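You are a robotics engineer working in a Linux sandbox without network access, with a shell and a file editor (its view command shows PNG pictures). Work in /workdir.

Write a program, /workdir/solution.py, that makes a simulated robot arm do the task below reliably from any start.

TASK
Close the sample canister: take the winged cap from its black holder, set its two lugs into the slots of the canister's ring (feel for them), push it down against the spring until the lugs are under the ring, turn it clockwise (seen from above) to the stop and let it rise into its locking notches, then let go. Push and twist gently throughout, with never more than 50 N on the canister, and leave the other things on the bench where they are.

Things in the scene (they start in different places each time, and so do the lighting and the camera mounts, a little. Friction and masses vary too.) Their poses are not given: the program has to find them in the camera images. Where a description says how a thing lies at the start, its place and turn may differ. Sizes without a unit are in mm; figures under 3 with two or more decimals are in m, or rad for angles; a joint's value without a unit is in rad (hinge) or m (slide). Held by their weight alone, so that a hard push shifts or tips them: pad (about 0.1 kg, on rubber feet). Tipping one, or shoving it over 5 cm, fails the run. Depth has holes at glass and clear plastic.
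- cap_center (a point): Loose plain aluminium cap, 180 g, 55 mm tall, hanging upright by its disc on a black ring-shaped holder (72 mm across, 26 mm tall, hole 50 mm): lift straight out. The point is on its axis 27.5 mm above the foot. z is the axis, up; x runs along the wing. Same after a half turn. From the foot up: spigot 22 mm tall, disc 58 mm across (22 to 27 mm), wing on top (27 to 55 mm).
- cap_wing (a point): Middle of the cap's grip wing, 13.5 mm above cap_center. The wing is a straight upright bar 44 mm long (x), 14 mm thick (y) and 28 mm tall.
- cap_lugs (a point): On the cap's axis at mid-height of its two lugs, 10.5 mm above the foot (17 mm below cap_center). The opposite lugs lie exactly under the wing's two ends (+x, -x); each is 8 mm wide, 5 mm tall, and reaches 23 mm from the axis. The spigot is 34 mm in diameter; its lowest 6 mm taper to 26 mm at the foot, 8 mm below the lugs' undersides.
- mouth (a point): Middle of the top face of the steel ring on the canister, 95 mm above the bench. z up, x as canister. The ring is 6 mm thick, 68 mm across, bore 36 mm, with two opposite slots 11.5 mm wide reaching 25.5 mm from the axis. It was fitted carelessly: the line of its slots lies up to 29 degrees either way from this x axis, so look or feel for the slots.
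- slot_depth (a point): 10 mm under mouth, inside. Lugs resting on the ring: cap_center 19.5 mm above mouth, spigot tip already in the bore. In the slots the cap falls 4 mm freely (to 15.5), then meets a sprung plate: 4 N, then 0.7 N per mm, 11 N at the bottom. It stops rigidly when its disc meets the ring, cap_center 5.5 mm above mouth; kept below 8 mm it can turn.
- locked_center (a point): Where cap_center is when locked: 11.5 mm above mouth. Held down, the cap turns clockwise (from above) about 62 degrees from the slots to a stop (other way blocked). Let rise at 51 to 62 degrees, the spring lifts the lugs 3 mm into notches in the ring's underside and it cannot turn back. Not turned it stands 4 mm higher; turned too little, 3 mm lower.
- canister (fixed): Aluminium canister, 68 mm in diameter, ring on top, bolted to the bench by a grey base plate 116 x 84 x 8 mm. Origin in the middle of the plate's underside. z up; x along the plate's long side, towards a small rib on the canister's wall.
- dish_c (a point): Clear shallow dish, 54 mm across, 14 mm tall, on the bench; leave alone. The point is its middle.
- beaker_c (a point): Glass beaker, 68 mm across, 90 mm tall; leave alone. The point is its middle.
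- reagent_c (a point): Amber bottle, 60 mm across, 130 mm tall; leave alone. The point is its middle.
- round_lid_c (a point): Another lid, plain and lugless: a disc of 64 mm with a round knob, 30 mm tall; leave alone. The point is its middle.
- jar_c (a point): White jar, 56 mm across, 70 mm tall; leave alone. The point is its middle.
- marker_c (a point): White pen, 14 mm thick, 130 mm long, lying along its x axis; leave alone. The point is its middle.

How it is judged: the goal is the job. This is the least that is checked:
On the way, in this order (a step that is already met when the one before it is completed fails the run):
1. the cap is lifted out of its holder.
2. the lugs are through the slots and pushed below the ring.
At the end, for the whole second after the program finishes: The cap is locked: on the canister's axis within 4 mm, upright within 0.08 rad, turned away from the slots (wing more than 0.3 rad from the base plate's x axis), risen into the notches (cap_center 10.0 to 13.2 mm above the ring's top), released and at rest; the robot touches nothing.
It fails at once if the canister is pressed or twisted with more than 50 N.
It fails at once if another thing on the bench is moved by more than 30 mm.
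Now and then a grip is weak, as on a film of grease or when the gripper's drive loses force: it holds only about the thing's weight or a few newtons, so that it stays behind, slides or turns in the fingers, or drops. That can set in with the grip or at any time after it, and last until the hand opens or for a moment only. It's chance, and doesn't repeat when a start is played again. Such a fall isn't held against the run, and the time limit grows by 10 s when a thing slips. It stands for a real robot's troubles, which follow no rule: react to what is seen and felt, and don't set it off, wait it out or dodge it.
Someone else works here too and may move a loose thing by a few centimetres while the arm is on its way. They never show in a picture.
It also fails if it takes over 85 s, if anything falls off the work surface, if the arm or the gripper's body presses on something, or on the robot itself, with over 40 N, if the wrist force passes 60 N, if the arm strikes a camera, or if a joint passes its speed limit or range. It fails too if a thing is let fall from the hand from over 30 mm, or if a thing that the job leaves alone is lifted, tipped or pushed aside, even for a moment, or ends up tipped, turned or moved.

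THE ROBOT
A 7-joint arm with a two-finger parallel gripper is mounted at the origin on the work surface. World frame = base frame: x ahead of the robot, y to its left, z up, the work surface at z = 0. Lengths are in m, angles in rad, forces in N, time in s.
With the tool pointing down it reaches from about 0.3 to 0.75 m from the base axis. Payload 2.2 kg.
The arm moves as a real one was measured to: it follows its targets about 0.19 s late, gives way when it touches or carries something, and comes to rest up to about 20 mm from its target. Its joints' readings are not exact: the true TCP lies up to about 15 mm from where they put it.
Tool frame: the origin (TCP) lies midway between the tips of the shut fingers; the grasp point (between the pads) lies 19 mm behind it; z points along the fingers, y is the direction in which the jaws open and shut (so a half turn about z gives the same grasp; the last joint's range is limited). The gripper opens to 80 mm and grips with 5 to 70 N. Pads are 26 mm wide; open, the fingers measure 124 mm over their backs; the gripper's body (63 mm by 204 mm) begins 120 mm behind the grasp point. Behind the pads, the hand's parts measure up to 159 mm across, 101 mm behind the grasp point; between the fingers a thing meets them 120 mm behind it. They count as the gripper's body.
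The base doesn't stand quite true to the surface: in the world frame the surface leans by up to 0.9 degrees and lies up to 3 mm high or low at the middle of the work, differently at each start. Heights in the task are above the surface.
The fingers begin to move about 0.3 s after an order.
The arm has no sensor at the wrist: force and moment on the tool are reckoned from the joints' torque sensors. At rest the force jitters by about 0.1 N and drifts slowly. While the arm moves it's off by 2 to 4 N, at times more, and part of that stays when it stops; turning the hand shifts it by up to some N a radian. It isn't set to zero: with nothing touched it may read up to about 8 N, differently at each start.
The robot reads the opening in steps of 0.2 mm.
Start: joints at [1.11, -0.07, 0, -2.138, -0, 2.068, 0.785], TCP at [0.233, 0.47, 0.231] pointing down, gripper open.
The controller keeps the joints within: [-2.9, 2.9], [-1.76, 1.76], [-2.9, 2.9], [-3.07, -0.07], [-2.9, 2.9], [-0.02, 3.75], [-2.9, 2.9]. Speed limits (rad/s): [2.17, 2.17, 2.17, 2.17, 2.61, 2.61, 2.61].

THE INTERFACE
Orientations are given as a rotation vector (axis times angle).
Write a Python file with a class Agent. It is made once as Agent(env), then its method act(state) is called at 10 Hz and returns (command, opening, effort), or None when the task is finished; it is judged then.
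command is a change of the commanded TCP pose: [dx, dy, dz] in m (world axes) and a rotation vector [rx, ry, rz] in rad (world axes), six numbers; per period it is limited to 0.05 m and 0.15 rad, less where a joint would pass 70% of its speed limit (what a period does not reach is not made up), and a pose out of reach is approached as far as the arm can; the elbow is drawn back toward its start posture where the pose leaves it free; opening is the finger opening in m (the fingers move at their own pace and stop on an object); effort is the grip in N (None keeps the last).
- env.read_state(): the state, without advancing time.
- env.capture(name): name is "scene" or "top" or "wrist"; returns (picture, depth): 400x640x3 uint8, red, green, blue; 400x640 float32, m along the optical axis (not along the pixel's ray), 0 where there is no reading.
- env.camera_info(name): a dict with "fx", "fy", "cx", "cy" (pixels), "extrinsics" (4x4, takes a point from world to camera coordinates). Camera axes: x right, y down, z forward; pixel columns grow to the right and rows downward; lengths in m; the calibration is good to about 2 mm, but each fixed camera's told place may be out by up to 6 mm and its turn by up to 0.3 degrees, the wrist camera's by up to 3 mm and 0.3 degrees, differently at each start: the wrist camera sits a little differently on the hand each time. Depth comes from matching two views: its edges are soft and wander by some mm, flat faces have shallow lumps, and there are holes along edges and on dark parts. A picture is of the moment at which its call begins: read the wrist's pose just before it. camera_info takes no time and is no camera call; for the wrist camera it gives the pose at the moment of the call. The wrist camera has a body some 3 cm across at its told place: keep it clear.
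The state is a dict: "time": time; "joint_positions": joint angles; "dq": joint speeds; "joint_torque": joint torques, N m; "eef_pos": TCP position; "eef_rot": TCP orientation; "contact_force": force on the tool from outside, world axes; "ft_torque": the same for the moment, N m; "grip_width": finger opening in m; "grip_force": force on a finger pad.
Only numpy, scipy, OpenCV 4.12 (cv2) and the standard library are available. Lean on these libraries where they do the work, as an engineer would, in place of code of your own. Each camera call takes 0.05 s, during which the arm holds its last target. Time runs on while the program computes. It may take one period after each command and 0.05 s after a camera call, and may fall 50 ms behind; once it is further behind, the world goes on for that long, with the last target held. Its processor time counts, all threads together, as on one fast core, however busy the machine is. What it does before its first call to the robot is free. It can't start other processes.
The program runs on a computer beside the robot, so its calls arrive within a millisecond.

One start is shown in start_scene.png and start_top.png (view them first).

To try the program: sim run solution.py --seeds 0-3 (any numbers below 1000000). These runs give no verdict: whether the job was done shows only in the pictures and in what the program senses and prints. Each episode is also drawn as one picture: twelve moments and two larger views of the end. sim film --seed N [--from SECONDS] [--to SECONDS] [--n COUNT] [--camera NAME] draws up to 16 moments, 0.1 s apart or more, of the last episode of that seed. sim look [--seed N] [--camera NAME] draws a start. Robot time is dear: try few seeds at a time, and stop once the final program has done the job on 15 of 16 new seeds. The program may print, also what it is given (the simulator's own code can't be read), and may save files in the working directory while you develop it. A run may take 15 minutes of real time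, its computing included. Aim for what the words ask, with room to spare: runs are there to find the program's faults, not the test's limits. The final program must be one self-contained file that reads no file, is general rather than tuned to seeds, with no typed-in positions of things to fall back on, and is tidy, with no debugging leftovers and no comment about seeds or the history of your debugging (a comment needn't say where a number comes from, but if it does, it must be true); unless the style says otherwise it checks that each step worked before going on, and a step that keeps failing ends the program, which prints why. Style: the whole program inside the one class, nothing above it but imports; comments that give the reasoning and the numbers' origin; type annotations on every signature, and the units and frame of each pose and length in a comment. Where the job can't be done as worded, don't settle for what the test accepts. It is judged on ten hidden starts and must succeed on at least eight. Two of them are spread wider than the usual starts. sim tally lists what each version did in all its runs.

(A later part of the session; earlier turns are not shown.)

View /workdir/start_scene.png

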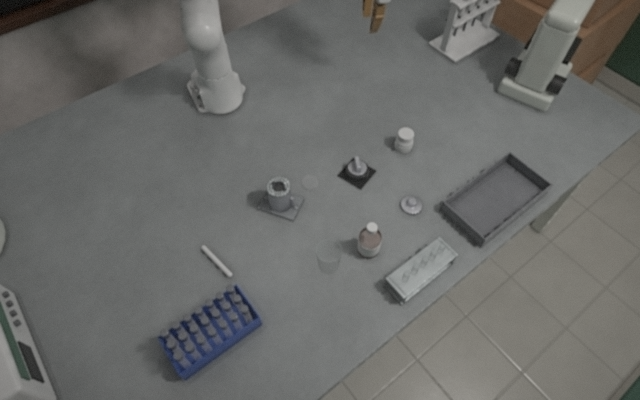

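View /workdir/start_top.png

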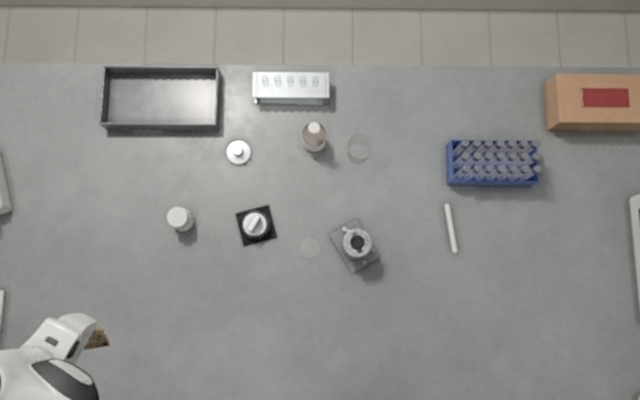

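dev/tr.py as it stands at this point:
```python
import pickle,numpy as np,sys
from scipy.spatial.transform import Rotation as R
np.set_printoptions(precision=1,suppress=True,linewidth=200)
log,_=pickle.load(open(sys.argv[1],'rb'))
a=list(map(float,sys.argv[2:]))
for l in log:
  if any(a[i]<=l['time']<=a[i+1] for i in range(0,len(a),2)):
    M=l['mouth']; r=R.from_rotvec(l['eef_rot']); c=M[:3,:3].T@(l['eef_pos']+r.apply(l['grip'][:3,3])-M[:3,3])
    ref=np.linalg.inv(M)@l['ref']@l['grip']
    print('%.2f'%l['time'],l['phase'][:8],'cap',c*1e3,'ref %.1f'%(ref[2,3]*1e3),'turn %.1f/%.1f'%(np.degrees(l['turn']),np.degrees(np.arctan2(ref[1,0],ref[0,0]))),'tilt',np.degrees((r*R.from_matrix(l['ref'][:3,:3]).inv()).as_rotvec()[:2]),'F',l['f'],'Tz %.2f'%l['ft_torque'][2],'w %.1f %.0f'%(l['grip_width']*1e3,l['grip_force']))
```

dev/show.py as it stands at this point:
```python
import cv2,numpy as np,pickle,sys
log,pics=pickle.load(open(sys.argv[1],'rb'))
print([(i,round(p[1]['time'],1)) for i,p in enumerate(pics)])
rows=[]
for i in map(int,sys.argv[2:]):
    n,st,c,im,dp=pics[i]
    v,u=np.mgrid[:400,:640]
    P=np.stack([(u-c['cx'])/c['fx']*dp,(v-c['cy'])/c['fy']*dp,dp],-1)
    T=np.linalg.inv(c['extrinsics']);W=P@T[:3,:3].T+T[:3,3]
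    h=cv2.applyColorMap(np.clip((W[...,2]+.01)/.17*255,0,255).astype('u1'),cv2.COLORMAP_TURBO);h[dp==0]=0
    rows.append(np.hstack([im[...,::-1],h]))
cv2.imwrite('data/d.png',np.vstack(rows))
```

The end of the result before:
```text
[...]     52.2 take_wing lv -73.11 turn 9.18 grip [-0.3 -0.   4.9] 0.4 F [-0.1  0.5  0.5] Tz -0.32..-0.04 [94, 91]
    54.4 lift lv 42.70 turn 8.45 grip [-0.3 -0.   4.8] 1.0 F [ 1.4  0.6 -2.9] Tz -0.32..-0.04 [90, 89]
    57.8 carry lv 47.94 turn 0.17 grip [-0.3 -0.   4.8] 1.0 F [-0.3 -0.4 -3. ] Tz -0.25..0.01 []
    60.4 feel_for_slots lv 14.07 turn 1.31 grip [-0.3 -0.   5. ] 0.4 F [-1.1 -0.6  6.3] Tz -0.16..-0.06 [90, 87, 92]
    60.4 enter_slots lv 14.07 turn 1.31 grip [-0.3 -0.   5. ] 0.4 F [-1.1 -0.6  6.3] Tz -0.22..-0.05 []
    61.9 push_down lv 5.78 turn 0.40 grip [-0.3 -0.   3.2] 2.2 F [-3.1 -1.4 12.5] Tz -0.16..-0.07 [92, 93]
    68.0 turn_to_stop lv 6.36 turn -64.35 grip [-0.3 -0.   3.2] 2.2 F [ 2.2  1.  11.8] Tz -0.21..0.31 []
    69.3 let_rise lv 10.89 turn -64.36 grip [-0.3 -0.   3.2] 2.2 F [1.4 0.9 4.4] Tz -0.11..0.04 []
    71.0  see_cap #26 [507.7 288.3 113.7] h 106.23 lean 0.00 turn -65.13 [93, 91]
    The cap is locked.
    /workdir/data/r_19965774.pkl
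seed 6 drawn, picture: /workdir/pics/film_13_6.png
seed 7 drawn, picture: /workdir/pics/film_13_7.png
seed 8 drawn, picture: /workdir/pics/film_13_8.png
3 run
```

View /workdir/pics/film_13_6.png

```bash
cd /workdir; python3 dev/tr.py data/r_19949129.pkl 27.5 30.5 48.2 54.5; echo;  python3 dev/tr.py data/r_19965774.pkl 58.5 62.3 65.5 68.1; python3 dev/show.py data/r_19949129.pkl 12 13 14
```

View /workdir/data/d.png

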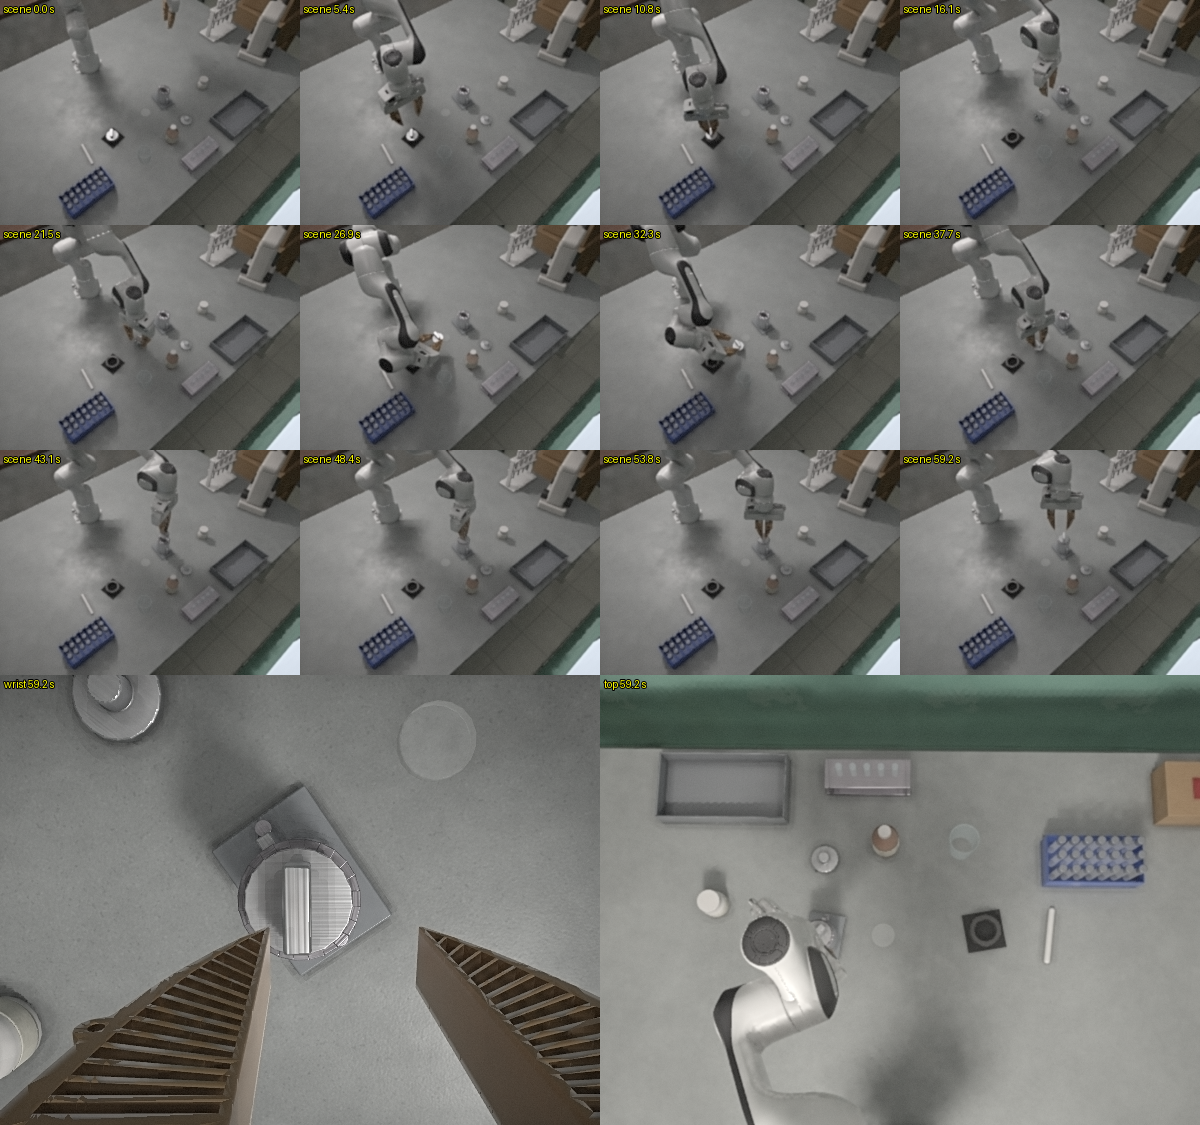

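```text
27.59 stand_up cap [ -48.1 -214.   -50.1] ref -57.8 turn 155.8/155.6 tilt [0.4 0.3] F [0.7 0.9 3.2] Tz 0.57 w 50.9 20
27.69 stand_up cap [ -48.1 -214.3  -51. ] ref -57.8 turn 155.8/155.6 tilt [0.4 0.3] F [0.5 0.8 3.1] Tz 0.56 w 50.9 20
27.79 stand_up cap [ -48.1 -214.7  -51.7] ref -57.8 turn 155.8/155.6 tilt [0.3 0.2] F [-0.1  0.9  3.1] Tz 0.64 w 50.9 20
27.89 stand_up cap [ -47.9 -215.1  -52.5] ref -57.8 turn 155.8/155.6 tilt [0.3 0.1] F [-0.3  0.8  3.1] Tz 0.65 w 50.9 20
27.99 stand_up cap [ -47.8 -215.4  -53.5] ref -57.8 turn 155.8/155.6 tilt [0.2 0. ] F [0.  0.7 2.9] Tz 0.61 w 50.9 20
28.09 stand_up cap [ -47.7 -215.4  -54.6] ref -57.8 turn 155.8/155.6 tilt [0.2 0. ] F [-0.2  0.4  3.1] Tz 0.59 w 50.9 20
28.19 stand_up cap [ -47.7 -215.3  -55.6] ref -57.8 turn 155.8/155.6 tilt [ 0.2 -0. ] F [0.1 0.3 3.2] Tz 0.56 w 50.9 20
28.29 stand_up cap [ -47.7 -215.3  -56.3] ref -57.8 turn 155.8/155.6 tilt [ 0.2 -0.1] F [0. 0. 0.] Tz 0.61 w 50.9 20
28.39 stand_up cap [ -47.7 -215.4  -56.5] ref -59.8 turn 155.8/155.6 tilt [ 0.2 -0.1] F [ 0.1 -0.1 -0.1] Tz 0.60 w 50.9 20
28.49 stand_up cap [ -47.6 -215.6  -56.3] ref -61.8 turn 155.8/155.6 tilt [ 0.2 -0.2] F [ 0.3  0.2 -0.5] Tz 0.61 w 50.9 20
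28.59 stand_up cap [ -47.6 -216.1  -56.7] ref -63.8 turn 155.8/155.6 tilt [ 0.2 -0.2] F [ 0.2 -0.2 -0.2] Tz 0.57 w 50.9 20
28.69 stand_up cap [ -47.6 -216.4  -57.9] ref -65.8 turn 155.8/155.6 tilt [ 0.1 -0.3] F [-0.1 -0.5 -1.1] Tz 0.56 w 50.9 20
28.79 stand_up cap [ -47.7 -216.2  -60. ] ref -67.8 turn 155.8/155.6 tilt [ 0.1 -0.2] F [ 0.6 -0.8 -0.6] Tz 0.44 w 50.9 20
28.89 stand_up cap [ -47.9 -215.7  -62.6] ref -69.8 turn 155.8/155.6 tilt [ 0.1 -0.2] F [-0.3 -1.6 -0.7] Tz 0.45 w 50.9 20
28.99 stand_up cap [ -48.1 -215.2  -65.6] ref -71.8 turn 155.7/155.6 tilt [ 0.1 -0.1] F [-0.4 -1.6 -1.2] Tz 0.45 w 50.9 20
29.09 stand_up cap [ -48.3 -214.7  -68.3] ref -73.8 turn 155.7/155.6 tilt [0.1 0. ] F [-0.2 -1.4 -1.4] Tz 0.44 w 50.9 20
29.19 stand_up cap [ -48.6 -214.3  -70.6] ref -75.8 turn 155.7/155.6 tilt [0.1 0.1] F [-0.1 -2.  -1.3] Tz 0.37 w 50.9 20
29.29 stand_up cap [ -48.8 -214.1  -72.6] ref -77.8 turn 155.6/155.6 tilt [0.1 0.1] F [-0.5 -1.9 -1.1] Tz 0.44 w 50.9 20
29.39 stand_up cap [ -49.  -214.   -74.4] ref -79.8 turn 155.6/155.6 tilt [0.1 0.1] F [-0.4 -1.2 -0.9] Tz 0.51 w 50.9 20
29.49 stand_up cap [ -49.2 -213.9  -76.2] ref -79.8 turn 155.6/155.6 tilt [0.  0.2] F [-0.5 -1.4 -0.9] Tz 0.50 w 50.9 20
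29.59 stand_up cap [ -49.4 -213.7  -78.1] ref -79.8 turn 155.6/155.6 tilt [0.  0.2] F [ 1.  -0.6 -1.5] Tz 0.45 w 50.9 20
29.69 stand_up cap [ -49.4 -213.4  -79.2] ref -79.8 turn 155.6/155.6 tilt [0.1 0.2] F [ 0.1 -1.6  0.3] Tz 0.60 w 50.9 20
29.79 stand_up cap [ -49.4 -213.5  -79. ] ref -79.8 turn 155.6/155.6 tilt [0.1 0.2] F [ 0.5 -1.1 -0.6] Tz 0.46 w 50.9 20
29.89 stand_up cap [ -49.5 -213.7  -78.9] ref -79.8 turn 155.6/155.6 tilt [0.1 0.2] F [ 0.4 -0.9 -0.4] Tz 0.43 w 57.2 1
29.99 stand_up cap [ -48.9 -213.5  -78.3] ref -79.8 turn 155.6/155.6 tilt [0.2 0.1] F [-0.  -0.5  0.6] Tz 0.55 w 66.5 0
30.09 stand_up cap [ -48.3 -213.5  -77.7] ref -77.2 turn 155.6/155.6 tilt [0.2 0. ] F [ 0.1 -0.4  0.4] Tz 0.56 w 76.3 0
30.19 stand_up cap [ -48.1 -213.5  -77.4] ref -70.7 turn 155.6/155.6 tilt [ 0.2 -0. ] F [ 0.  -0.1  0.3] Tz 0.55 w 79.6 0
30.29 stand_up cap [ -48.2 -214.9  -77.3] ref -62.2 turn 155.6/155.6 tilt [ 0.  -0.1] F [-0.3 -0.3 -0. ] Tz 0.52 w 79.9 0
30.39 stand_up cap [ -47.5 -219.7  -76.5] ref -53.7 turn 155.5/155.6 tilt [-0.4 -0.5] F [-0.6 -0.4  0.2] Tz 0.52 w 79.9 0
30.49 stand_up cap [ -46.4 -228.4  -73.1] ref -47.2 turn 155.4/155.6 tilt [-0.8 -1. ] F [-0.   1.2  0.2] Tz 0.69 w 79.9 0
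48.34 turn_to_ cap [0.1 0.7 5.4] ref -18.9 turn 0.0/-4.6 tilt [-0.1  0.3] F [-3.5 -1.4 14.3] Tz 0.21 w 10.7 50
48.44 turn_to_ cap [0.8 1.  4.9] ref -18.4 turn -0.2/-6.9 tilt [ 0.1 -0. ] F [-6.4 -1.9 20.3] Tz 0.26 w 10.7 50
48.54 turn_to_ cap [1.  0.9 5. ] ref -17.9 turn -1.2/-9.2 tilt [ 0.3 -0.5] F [-5.  -0.8 17.7] Tz 0.11 w 10.7 50
48.64 turn_to_ cap [1.2 0.7 5.2] ref -17.4 turn -3.1/-11.5 tilt [ 0.4 -0.9] F [-4.3 -0.2 16.4] Tz 0.10 w 10.7 50
48.74 turn_to_ cap [1.5 0.7 5.3] ref -16.9 turn -5.1/-13.8 tilt [ 0.6 -1.1] F [-4.2 -0.8 16. ] Tz 0.09 w 10.7 50
48.84 turn_to_ cap [1.7 0.9 5.4] ref -16.4 turn -7.3/-16.0 tilt [ 0.7 -1.2] F [-3.3 -1.7 15.2] Tz 0.24 w 10.7 50
48.94 turn_to_ cap [1.6 1.  5.6] ref -16.4 turn -9.6/-18.3 tilt [ 0.8 -1.3] F [-1.9 -2.  13.9] Tz 0.40 w 10.7 50
49.04 turn_to_ cap [1.6 1.2 5.8] ref -16.4 turn -12.0/-20.6 tilt [ 0.9 -1.4] F [-1.  -1.4 13.2] Tz 0.40 w 10.7 50
49.14 turn_to_ cap [1.6 1.3 5.9] ref -16.4 turn -14.3/-22.9 tilt [ 0.9 -1.4] F [-2.3 -1.7 13.8] Tz 0.24 w 10.7 50
49.24 turn_to_ cap [1.5 1.4 6. ] ref -16.4 turn -16.7/-25.2 tilt [ 0.9 -1.5] F [-2.1 -2.6 13.8] Tz 0.32 w 10.7 50
49.34 turn_to_ cap [1.5 1.4 6.1] ref -16.4 turn -19.0/-27.5 tilt [ 0.9 -1.6] F [-1.1 -1.7 13.1] Tz 0.35 w 10.7 50
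49.44 turn_to_ cap [1.4 1.4 6.1] ref -16.4 turn -21.3/-29.8 tilt [ 0.9 -1.6] F [-2.  -2.3 12.6] Tz 0.30 w 10.7 50
49.54 turn_to_ cap [1.4 1.4 6.2] ref -16.4 turn -23.6/-32.1 tilt [ 0.8 -1.7] F [-1.8 -2.9 13.4] Tz 0.39 w 10.7 50
49.64 turn_to_ cap [1.4 1.4 6.2] ref -16.4 turn -25.9/-34.4 tilt [ 0.8 -1.7] F [-1.3 -2.6 12.8] Tz 0.44 w 10.7 50
49.74 turn_to_ cap [1.3 1.4 6.2] ref -16.4 turn -28.2/-36.7 tilt [ 0.7 -1.8] F [-1.2 -2.7 12.8] Tz 0.49 w 10.7 50
49.84 turn_to_ cap [1.3 1.5 6.3] ref -16.4 turn -30.5/-39.0 tilt [ 0.7 -1.8] F [-1.8 -1.7 13.1] Tz 0.29 w 10.7 50
49.94 turn_to_ cap [1.4 1.5 6.3] ref -17.4 turn -32.7/-41.3 tilt [ 0.7 -1.9] F [-1.5 -2.2 13.4] Tz 0.43 w 10.7 50
50.04 turn_to_ cap [1.5 1.6 6.4] ref -18.4 turn -35.0/-43.5 tilt [ 0.6 -2. ] F [-1.4 -1.7 13.6] Tz 0.41 w 10.7 50
50.14 turn_to_ cap [1.4 1.7 6.3] ref -19.4 turn -37.3/-45.8 tilt [ 0.6 -2.1] F [-1.8 -1.5 14. ] Tz 0.30 w 10.7 50
50.24 turn_to_ cap [1.5 1.6 6.3] ref -20.4 turn -39.6/-48.1 tilt [ 0.6 -2.2] F [-1.4 -1.7 14.1] Tz 0.38 w 10.7 50
50.34 turn_to_ cap [1.5 1.6 6.3] ref -21.4 turn -41.9/-50.4 tilt [ 0.5 -2.2] F [-0.8 -1.4 14.2] Tz 0.41 w 10.7 50
50.44 turn_to_ cap [1.5 1.5 6.3] ref -22.4 turn -44.2/-52.7 tilt [ 0.5 -2.3] F [-0.4 -1.8 15.5] Tz 0.53 w 10.7 50
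50.54 turn_to_ cap [1.5 1.5 6.3] ref -23.4 turn -46.4/-53.3 tilt [ 0.5 -2.4] F [-0.6 -1.8 16.2] Tz 0.54 w 10.7 50
50.64 turn_to_ cap [1.5 1.5 6.3] ref -24.4 turn -48.6/-53.9 tilt [ 0.5 -2.5] F [-0.5 -2.7 16.4] Tz 0.63 w 10.7 50
50.74 turn_to_ cap [1.5 1.5 6.3] ref -23.9 turn -50.2/-54.4 tilt [ 0.5 -2.6] F [-0.3 -2.9 16.9] Tz 0.70 w 10.7 50
50.84 turn_to_ cap [1.6 1.5 6.3] ref -23.4 turn -51.1/-55.0 tilt [ 0.5 -2.6] F [-0.3 -2.1 17.4] Tz 0.60 w 10.7 50
50.94 turn_to_ cap [1.6 1.5 6.3] ref -22.9 turn -51.8/-55.6 tilt [ 0.6 -2.6] F [-0.1 -2.6 16.6] Tz 0.76 w 10.7 50
51.04 turn_to_ cap [1.5 1.5 6.2] ref -22.4 turn -52.4/-56.1 tilt [ 0.6 -2.6] F [-0.4 -2.1 16.5] Tz 0.68 w 10.7 50
51.14 turn_to_ cap [1.6 1.5 6.3] ref -21.9 turn -52.9/-56.7 tilt [ 0.6 -2.7] F [-0.5 -1.9 16.5] Tz 0.66 w 10.7 50
51.24 turn_to_ cap [1.6 1.5 6.3] ref -21.4 turn -53.5/-57.3 tilt [ 0.6 -2.7] F [-0.7 -1.8 16.1] Tz 0.67 w 10.7 50
51.34 turn_to_ cap [1.6 1.5 6.3] ref -20.9 turn -54.1/-57.9 tilt [ 0.6 -2.7] F [-1.  -1.6 15.9] Tz 0.61 w 10.7 50
51.44 turn_to_ cap [1.6 1.5 6.3] ref -20.4 turn -54.6/-58.4 tilt [ 0.6 -2.7] F [-1.1 -1.4 16.6] Tz 0.61 w 10.7 50
51.54 turn_to_ cap [1.6 1.5 6.3] ref -21.4 turn -55.2/-59.0 tilt [ 0.6 -2.7] F [-1.1 -1.4 16.1] Tz 0.60 w 10.7 50
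51.64 turn_to_ cap [1.6 1.5 6.3] ref -22.4 turn -55.8/-59.6 tilt [ 0.6 -2.8] F [-1.2 -1.4 16. ] Tz 0.60 w 10.7 50
51.74 turn_to_ cap [1.6 1.5 6.3] ref -23.4 turn -56.3/-60.2 tilt [ 0.6 -2.8] F [-1.1 -1.2 16.4] Tz 0.57 w 10.7 50
51.84 turn_to_ cap [1.7 1.5 6.3] ref -24.4 turn -56.9/-60.7 tilt [ 0.6 -2.8] F [-1.5 -1.1 16.2] Tz 0.56 w 10.7 50
51.94 turn_to_ cap [1.7 1.6 6.3] ref -25.4 turn -57.5/-61.3 tilt [ 0.6 -2.8] F [-1.6 -1.  16.3] Tz 0.57 w 10.7 50
52.04 turn_to_ cap [1.7 1.6 6.4] ref -26.4 turn -58.0/-61.9 tilt [ 0.6 -2.9] F [-1.9 -1.  16.3] Tz 0.58 w 10.7 50
52.14 turn_to_ cap [1.7 1.6 6.3] ref -27.4 turn -58.6/-62.5 tilt [ 0.6 -2.9] F [-1.1 -1.1 16.1] Tz 0.61 w 10.7 50
52.24 turn_to_ cap [1.7 1.6 6.3] ref -28.4 turn -59.2/-63.0 tilt [ 0.6 -2.9] F [-0.6 -1.2 16.4] Tz 0.66 w 10.7 50
52.34 turn_to_ cap [1.7 1.6 6.3] ref -29.4 turn -59.8/-63.6 tilt [ 0.6 -2.9] F [-1.3 -1.6 17.2] Tz 0.57 w 10.7 50
52.44 turn_to_ cap [1.7 1.6 6.3] ref -30.4 turn -60.5/-64.2 tilt [ 0.6 -3. ] F [-1.5 -2.  17.7] Tz 0.67 w 10.7 50
52.54 turn_to_ cap [1.6 1.6 6.3] ref -29.9 turn -61.0/-64.7 tilt [ 0.6 -3. ] F [-1.2 -1.8 18.3] Tz 0.66 w 10.7 50
52.64 turn_to_ cap [1.6 1.5 6.2] ref -29.4 turn -61.6/-65.3 tilt [ 0.6 -3. ] F [-1.3 -1.7 18.7] Tz 0.65 w 10.7 50
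52.74 turn_to_ cap [1.7 1.5 6.3] ref -28.9 turn -62.2/-65.9 tilt [ 0.6 -3. ] F [-1.6 -1.4 18.1] Tz 0.61 w 10.7 50
52.84 turn_to_ cap [1.6 1.5 6.3] ref -28.4 turn -62.7/-66.5 tilt [ 0.6 -3.1] F [-1.5 -1.3 18.2] Tz 0.59 w 10.7 50
52.94 turn_to_ cap [1.7 1.4 6.3] ref -27.9 turn -63.3/-67.0 tilt [ 0.6 -3.1] F [-2.4 -1.  18.1] Tz 0.52 w 10.7 50
53.04 turn_to_ cap [1.7 1.4 6.3] ref -27.4 turn -63.9/-67.6 tilt [ 0.6 -3.1] F [-2.3 -0.9 17.8] Tz 0.52 w 10.7 50
53.14 turn_to_ cap [1.7 1.4 6.2] ref -26.9 turn -64.4/-68.2 tilt [ 0.6 -3.1] F [-2.5 -0.9 17.5] Tz 0.56 w 10.7 50
53.24 turn_to_ cap [1.7 1.4 6.3] ref -26.4 turn -64.9/-68.8 tilt [ 0.6 -3.2] F [-2.3 -1.2 18.1] Tz 0.61 w 10.7 50
53.34 turn_to_ cap [1.7 1.4 6.2] ref -25.9 turn -65.4/-69.3 tilt [ 0.5 -3.2] F [-2.4 -1.5 18.5] Tz 0.69 w 10.7 51
53.44 turn_to_ cap [1.6 1.4 6.2] ref -25.4 turn -65.9/-69.9 tilt [ 0.5 -3.2] F [-2.5 -1.4 19.1] Tz 0.71 w 10.7 51
53.54 turn_to_ cap [1.6 1.3 6.2] ref -25.4 turn -66.3/-62.9 tilt [ 0.8 -3.2] F [-2.3 -1.5 19.7] Tz 0.79 w 10.7 51
53.64 turn_to_ cap [1.7 1.3 6.2] ref -25.4 turn -66.7/-62.9 tilt [ 0.8 -3.3] F [-2.5 -1.3 20.2] Tz 0.80 w 10.7 51
53.74 turn_to_ cap [1.6 1.4 6.2] ref -25.4 turn -65.2/-62.9 tilt [ 0.6 -3.3] F [-2.1 -1.6 19.9] Tz 0.65 w 10.7 50
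53.84 turn_to_ cap [1.6 1.4 6.2] ref -25.4 turn -63.8/-62.9 tilt [ 0.5 -3.2] F [-2.2 -0.9 19.5] Tz 0.54 w 10.7 50
53.94 turn_to_ cap [1.6 1.4 6.2] ref -25.4 turn -63.4/-62.9 tilt [ 0.5 -3.2] F [-1.8 -0.5 19.6] Tz 0.43 w 10.7 50
54.04 turn_to_ cap [1.5 1.4 6.2] ref -25.4 turn -62.6/-62.9 tilt [ 0.4 -3.2] F [-1.6 -0.2 19.2] Tz 0.31 w 10.7 50
54.14 turn_to_ cap [1.6 1.5 6.2] ref -25.4 turn -62.1/-62.9 tilt [ 0.4 -3.2] F [-1.5  0.4 19.7] Tz 0.20 w 10.7 50
54.24 let_rise cap [1.6 1.5 6.2] ref -23.4 turn -62.1/-62.9 tilt [ 0.4 -3.2] F [-1.6  0.3 19.7] Tz 0.20 w 10.7 50
54.34 let_rise cap [1.6 1.5 6.2] ref -21.4 turn -62.1/-62.9 tilt [ 0.4 -3.2] F [-1.6  0.4 19.5] Tz 0.19 w 10.7 50
54.44 let_rise cap [1.6 1.5 6.3] ref -19.4 turn -62.1/-62.9 tilt [ 0.4 -3.2] F [-1.7  0.3 18.5] Tz 0.19 w 10.7 50

58.52 enter_sl cap [-1.2 -1.9 35.3] ref 33.0 turn 0.0/0.0 tilt [-0.2  0.3] F [-0.   0.2 -2.5] Tz -0.15 w 10.9 50
58.62 enter_sl cap [-0.1 -1.6 33. ] ref 33.0 turn -0.0/0.0 tilt [-0.2  0.3] F [-0.5  0.4 -3.2] Tz -0.13 w 10.9 50
58.73 enter_sl cap [ 0.3 -0.8 31.9] ref 31.0 turn 0.0/0.0 tilt [-0.2  0.2] F [0. 0. 0.] Tz -0.12 w 10.9 50
58.83 enter_sl cap [-0.  -0.1 31.7] ref 29.0 turn 0.1/0.0 tilt [-0.2  0.2] F [0.3 0.1 0.1] Tz -0.14 w 10.9 50
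58.92 enter_sl cap [-0.3  0.3 31.7] ref 27.0 turn 0.2/0.0 tilt [-0.2  0.1] F [ 0.4 -0.3  0.1] Tz -0.12 w 10.9 50
59.02 enter_sl cap [ 0.1  0.2 31.7] ref 25.0 turn 0.2/0.0 tilt [-0.3  0.1] F [0.7 0.2 0. ] Tz -0.17 w 10.9 50
59.12 enter_sl cap [ 0.9 -0.4 31.5] ref 23.0 turn 0.1/0.0 tilt [-0.3 -0. ] F [ 0.6  0.2 -0.2] Tz -0.17 w 10.9 50
59.23 enter_sl cap [ 2.  -0.8 30.4] ref 21.0 turn 0.0/0.0 tilt [-0.2 -0.1] F [0.8 0.3 0.2] Tz -0.22 w 10.9 50
59.33 enter_sl cap [ 2.7 -0.8 27.9] ref 19.0 turn 0.0/0.0 tilt [-0.2 -0.1] F [1.  0.4 0.9] Tz -0.22 w 10.9 50
59.42 enter_sl cap [ 2.7 -0.1 24.7] ref 17.0 turn 0.1/0.0 tilt [-0.3 -0.1] F [0.  0.5 4.7] Tz -0.22 w 10.9 50
59.52 enter_sl cap [ 1.5  1.1 22.8] ref 15.0 turn 0.2/0.0 tilt [-0.3  0. ] F [-0.7 -0.3  3.6] Tz -0.14 w 10.9 50
59.62 enter_sl cap [ 0.8  1.3 21.6] ref 13.0 turn 0.3/0.0 tilt [-0.4  0. ] F [-1.3 -0.9  5.7] Tz -0.11 w 10.9 50
59.73 feel_for cap [ 0.7  1.3 21.3] ref 13.0 turn 0.3/1.5 tilt [-0.4 -0.1] F [-1.6 -1.2  7. ] Tz -0.11 w 11.1 50
59.88 feel_for cap [ 0.7  1.4 21.2] ref 13.0 turn 0.3/3.0 tilt [-0.4 -0.2] F [-2.1 -1.4  8.4] Tz -0.12 w 11.1 50
59.98 feel_for cap [ 0.6  1.5 21.2] ref 13.0 turn 0.4/4.5 tilt [-0.4 -0.2] F [-1.8 -1.6  8. ] Tz -0.12 w 11.1 50
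60.08 feel_for cap [ 0.3  1.4 20.8] ref 12.0 turn 0.8/6.0 tilt [-0.4 -0.2] F [-0.2 -1.   3.2] Tz -0.09 w 11.1 50
60.17 feel_for cap [-0.4  1.4 17.8] ref 11.0 turn 1.9/7.4 tilt [-0.3 -0.2] F [-0.3 -0.8  2.2] Tz -0.06 w 10.9 50
60.27 feel_for cap [-0.2  1.3 14.3] ref 11.0 turn -0.0/0.0 tilt [-0.4 -0.1] F [-0.8 -0.4  6.5] Tz -0.16 w 11.1 50
60.38 push_dow cap [ 0.3 -0.2 14.1] ref 9.0 turn 1.3/0.0 tilt [-0.5  0.1] F [-1.1 -0.6  6.3] Tz -0.12 w 11.1 50
60.52 push_dow cap [ 0.3 -0.2 14. ] ref 7.0 turn 0.9/0.0 tilt [-0.3  0.2] F [-1.2 -0.3  6.8] Tz -0.16 w 11.1 50
60.62 push_dow cap [ 0.3 -0.1 14. ] ref 5.0 turn 0.6/0.0 tilt [-0.3  0.2] F [-1.4 -1.2  6.7] Tz -0.12 w 11.1 50
60.73 push_dow cap [ 0.4 -0.  13.9] ref 3.0 turn 0.5/0.0 tilt [-0.4  0.1] F [-1.9 -1.2  6.8] Tz -0.13 w 11.1 50
60.83 push_dow cap [ 0.4 -0.  13.5] ref 1.0 turn 0.5/0.0 tilt [-0.4  0.1] F [-1.9 -1.2  7. ] Tz -0.11 w 11.1 50
60.92 push_dow cap [ 0.4  0.  12.7] ref -1.0 turn 0.5/0.0 tilt [-0.3 -0. ] F [-2.1 -1.4  7.7] Tz -0.07 w 11.1 50
61.02 push_dow cap [ 0.4  0.  11.9] ref -3.0 turn 0.5/0.0 tilt [-0.3 -0.1] F [-1.6 -1.5  8.2] Tz -0.10 w 11.1 50
61.12 push_dow cap [ 0.5  0.1 11.2] ref -5.0 turn 0.5/0.0 tilt [-0.3 -0.2] F [-1.7 -1.   8.7] Tz -0.12 w 11.1 50
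61.23 push_dow cap [ 0.5  0.1 10.5] ref -7.0 turn 0.5/0.0 tilt [-0.2 -0.3] F [-1.9 -1.   8.8] Tz -0.11 w 11.1 50
61.33 push_dow cap [0.8 0.1 9.7] ref -9.0 turn 0.5/0.0 tilt [-0.2 -0.4] F [-2.  -1.2  9.3] Tz -0.09 w 11.1 50
61.42 push_dow cap [1.1 0.1 8.5] ref -11.0 turn 0.4/0.0 tilt [-0.1 -0.5] F [-2.2 -0.6 10.2] Tz -0.11 w 11.1 50
61.52 push_dow cap [1.  0.1 7.2] ref -13.0 turn 0.4/0.0 tilt [-0.1 -0.5] F [-2.2 -0.7 11. ] Tz -0.14 w 11.1 50
61.62 push_dow cap [1.  0.1 6.2] ref -15.0 turn 0.4/0.0 tilt [-0.1 -0.5] F [-2.5 -0.8 11.2] Tz -0.13 w 11.1 50
61.73 push_dow cap [1.  0.2 5.4] ref -15.0 turn 0.4/0.0 tilt [-0.1 -0.6] F [-2.5 -1.4 11.5] Tz -0.09 w 11.1 50
61.83 push_dow cap [0.9 0.2 4.6] ref -15.0 turn 0.4/0.0 tilt [-0.  -0.7] F [-2.8 -1.1 12.4] Tz -0.08 w 11.1 50
61.92 turn_to_ cap [0.9 0.2 5.8] ref -13.3 turn 0.4/-2.3 tilt [-0.2  1. ] F [-3.1 -1.4 12.5] Tz -0.06 w 11.1 50
62.08 turn_to_ cap [0.9 0.3 5.7] ref -13.3 turn 0.4/-4.6 tilt [-0.2  1. ] F [-3.7 -1.6 13.1] Tz -0.03 w 11.1 50
62.17 turn_to_ cap [1.  0.5 5.1] ref -12.8 turn -0.7/-6.9 tilt [-0.1  0.8] F [-5.2 -3.  16.7] Tz 0.00 w 11.1 50
62.27 turn_to_ cap [0.9 0.9 5.1] ref -12.3 turn -2.5/-9.2 tilt [0.1 0.4] F [-2.9 -3.  15.9] Tz -0.02 w 11.1 50
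65.58 turn_to_ cap [0.4 1.1 6.2] ref -4.8 turn -59.0/-60.7 tilt [ 0.6 -1.9] F [ 1.9  2.4 13. ] Tz -0.03 w 11.1 50
65.67 turn_to_ cap [0.3 1.1 6.3] ref -4.8 turn -59.6/-61.3 tilt [ 0.6 -1.9] F [ 2.   2.2 12.4] Tz -0.04 w 11.1 50
65.78 turn_to_ cap [0.3 1.1 6.4] ref -5.8 turn -60.2/-61.9 tilt [ 0.6 -1.9] F [ 2.5  2.3 11.9] Tz -0.09 w 11.1 50
65.88 turn_to_ cap [0.3 1.1 6.5] ref -6.8 turn -60.7/-62.5 tilt [ 0.5 -1.9] F [ 2.7  2.3 12. ] Tz -0.07 w 11.1 50
65.97 turn_to_ cap [0.3 1.1 6.6] ref -7.8 turn -61.3/-63.0 tilt [ 0.5 -1.9] F [ 2.7  2.1 12.2] Tz -0.05 w 11.1 50
66.08 turn_to_ cap [0.3 1.2 6.6] ref -8.8 turn -61.9/-63.6 tilt [ 0.5 -1.9] F [ 2.2  1.8 12.1] Tz -0.02 w 11.1 50
66.17 turn_to_ cap [0.3 1.1 6.5] ref -9.8 turn -62.5/-64.2 tilt [ 0.5 -1.9] F [ 1.7  1.9 12.2] Tz 0.02 w 11.1 50
66.28 turn_to_ cap [0.3 1.  6.3] ref -9.8 turn -63.0/-64.7 tilt [ 0.5 -1.9] F [ 1.7  2.  13.5] Tz 0.01 w 11.1 50
66.38 turn_to_ cap [0.3 1.  6.2] ref -9.8 turn -63.6/-65.3 tilt [ 0.5 -1.9] F [ 1.7  1.8 14.2] Tz 0.03 w 11.1 50
66.47 turn_to_ cap [0.2 1.  6.2] ref -9.8 turn -64.1/-65.9 tilt [ 0.5 -1.9] F [ 2.1  1.7 14. ] Tz 0.01 w 11.1 50
66.58 turn_to_ cap [0.1 0.9 6.2] ref -9.8 turn -64.6/-66.5 tilt [ 0.4 -1.8] F [ 1.9  1.6 13.7] Tz 0.02 w 11.1 50
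66.67 turn_to_ cap [-0.   0.9  6.2] ref -9.8 turn -65.2/-67.0 tilt [ 0.4 -1.8] F [ 2.1  1.5 13.6] Tz -0.02 w 11.1 50
66.78 turn_to_ cap [-0.2  0.8  6.2] ref -9.8 turn -65.8/-67.6 tilt [ 0.3 -1.7] F [ 2.1  1.  14.3] Tz -0.02 w 11.1 50
66.88 turn_to_ cap [-0.3  0.8  6.2] ref -9.8 turn -66.3/-68.2 tilt [ 0.3 -1.7] F [ 2.3  0.4 14.4] Tz 0.02 w 11.1 50
66.97 turn_to_ cap [-0.3  0.8  6.2] ref -9.8 turn -66.8/-68.8 tilt [ 0.3 -1.6] F [ 2.4  0.7 14.2] Tz 0.06 w 11.1 50
67.08 turn_to_ cap [-0.3  0.8  6.2] ref -9.8 turn -67.2/-69.3 tilt [ 0.2 -1.6] F [ 2.1  0.7 14. ] Tz 0.15 w 11.1 50
67.17 turn_to_ cap [-0.2  0.7  6.2] ref -9.8 turn -67.6/-69.9 tilt [ 0.2 -1.6] F [ 2.2  0.6 13.9] Tz 0.18 w 11.1 50
67.28 turn_to_ cap [-0.2  0.7  6.2] ref -9.8 turn -68.1/-64.6 tilt [ 0.3 -1.6] F [ 2.3  0.9 14.1] Tz 0.24 w 11.1 50
67.38 turn_to_ cap [-0.1  0.7  6.2] ref -9.8 turn -68.4/-64.6 tilt [ 0.3 -1.6] F [ 1.5  0.8 14.1] Tz 0.31 w 11.1 51
67.47 turn_to_ cap [-0.1  0.8  6.2] ref -9.8 turn -67.6/-64.6 tilt [ 0.1 -1.7] F [ 0.8 -0.5 13.4] Tz 0.18 w 11.1 50
67.58 turn_to_ cap [-0.1  0.9  6.3] ref -9.8 turn -66.7/-64.6 tilt [-0.1 -1.7] F [ 0.5 -0.3 13. ] Tz 0.06 w 11.1 50
67.67 turn_to_ cap [-0.1  0.9  6.3] ref -9.8 turn -66.4/-64.6 tilt [-0.1 -1.7] F [ 0.3 -0.2 13.1] Tz 0.00 w 11.1 50
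67.78 turn_to_ cap [-0.1  1.   6.3] ref -9.8 turn -65.4/-64.6 tilt [-0.2 -1.7] F [ 1.8  0.5 12.3] Tz -0.07 w 11.1 50
67.88 turn_to_ cap [-0.1  1.2  6.3] ref -9.8 turn -64.6/-64.6 tilt [-0.2 -1.6] F [ 2.7  1.1 11.8] Tz -0.12 w 11.1 50
67.97 let_rise cap [-0.1  1.2  6.4] ref -7.8 turn -64.4/-64.6 tilt [-0.2 -1.6] F [ 2.2  1.  11.8] Tz -0.09 w 11.1 50
68.08 let_rise cap [-0.1  1.3  6.3] ref -5.8 turn -64.3/-64.6 tilt [-0.2 -1.6] F [ 2.1  1.  11.6] Tz -0.11 w 11.1 50
[(0, 0.0), (1, 0.1), (2, 2.2), (3, 3.0), (4, 3.1), (5, 3.2), (6, 5.2), (7, 6.5), (8, 8.9), (9, 9.8), (10, 10.9), (11, 11.8), (12, 16.2), (13, 19.1), (14, 34.4), (15, 35.6), (16, 37.9), (17, 38.8), (18, 39.9), (19, 41.0), (20, 42.8), (21, 46.5), (22, 46.5), (23, 48.2), (24, 57.7)]
```

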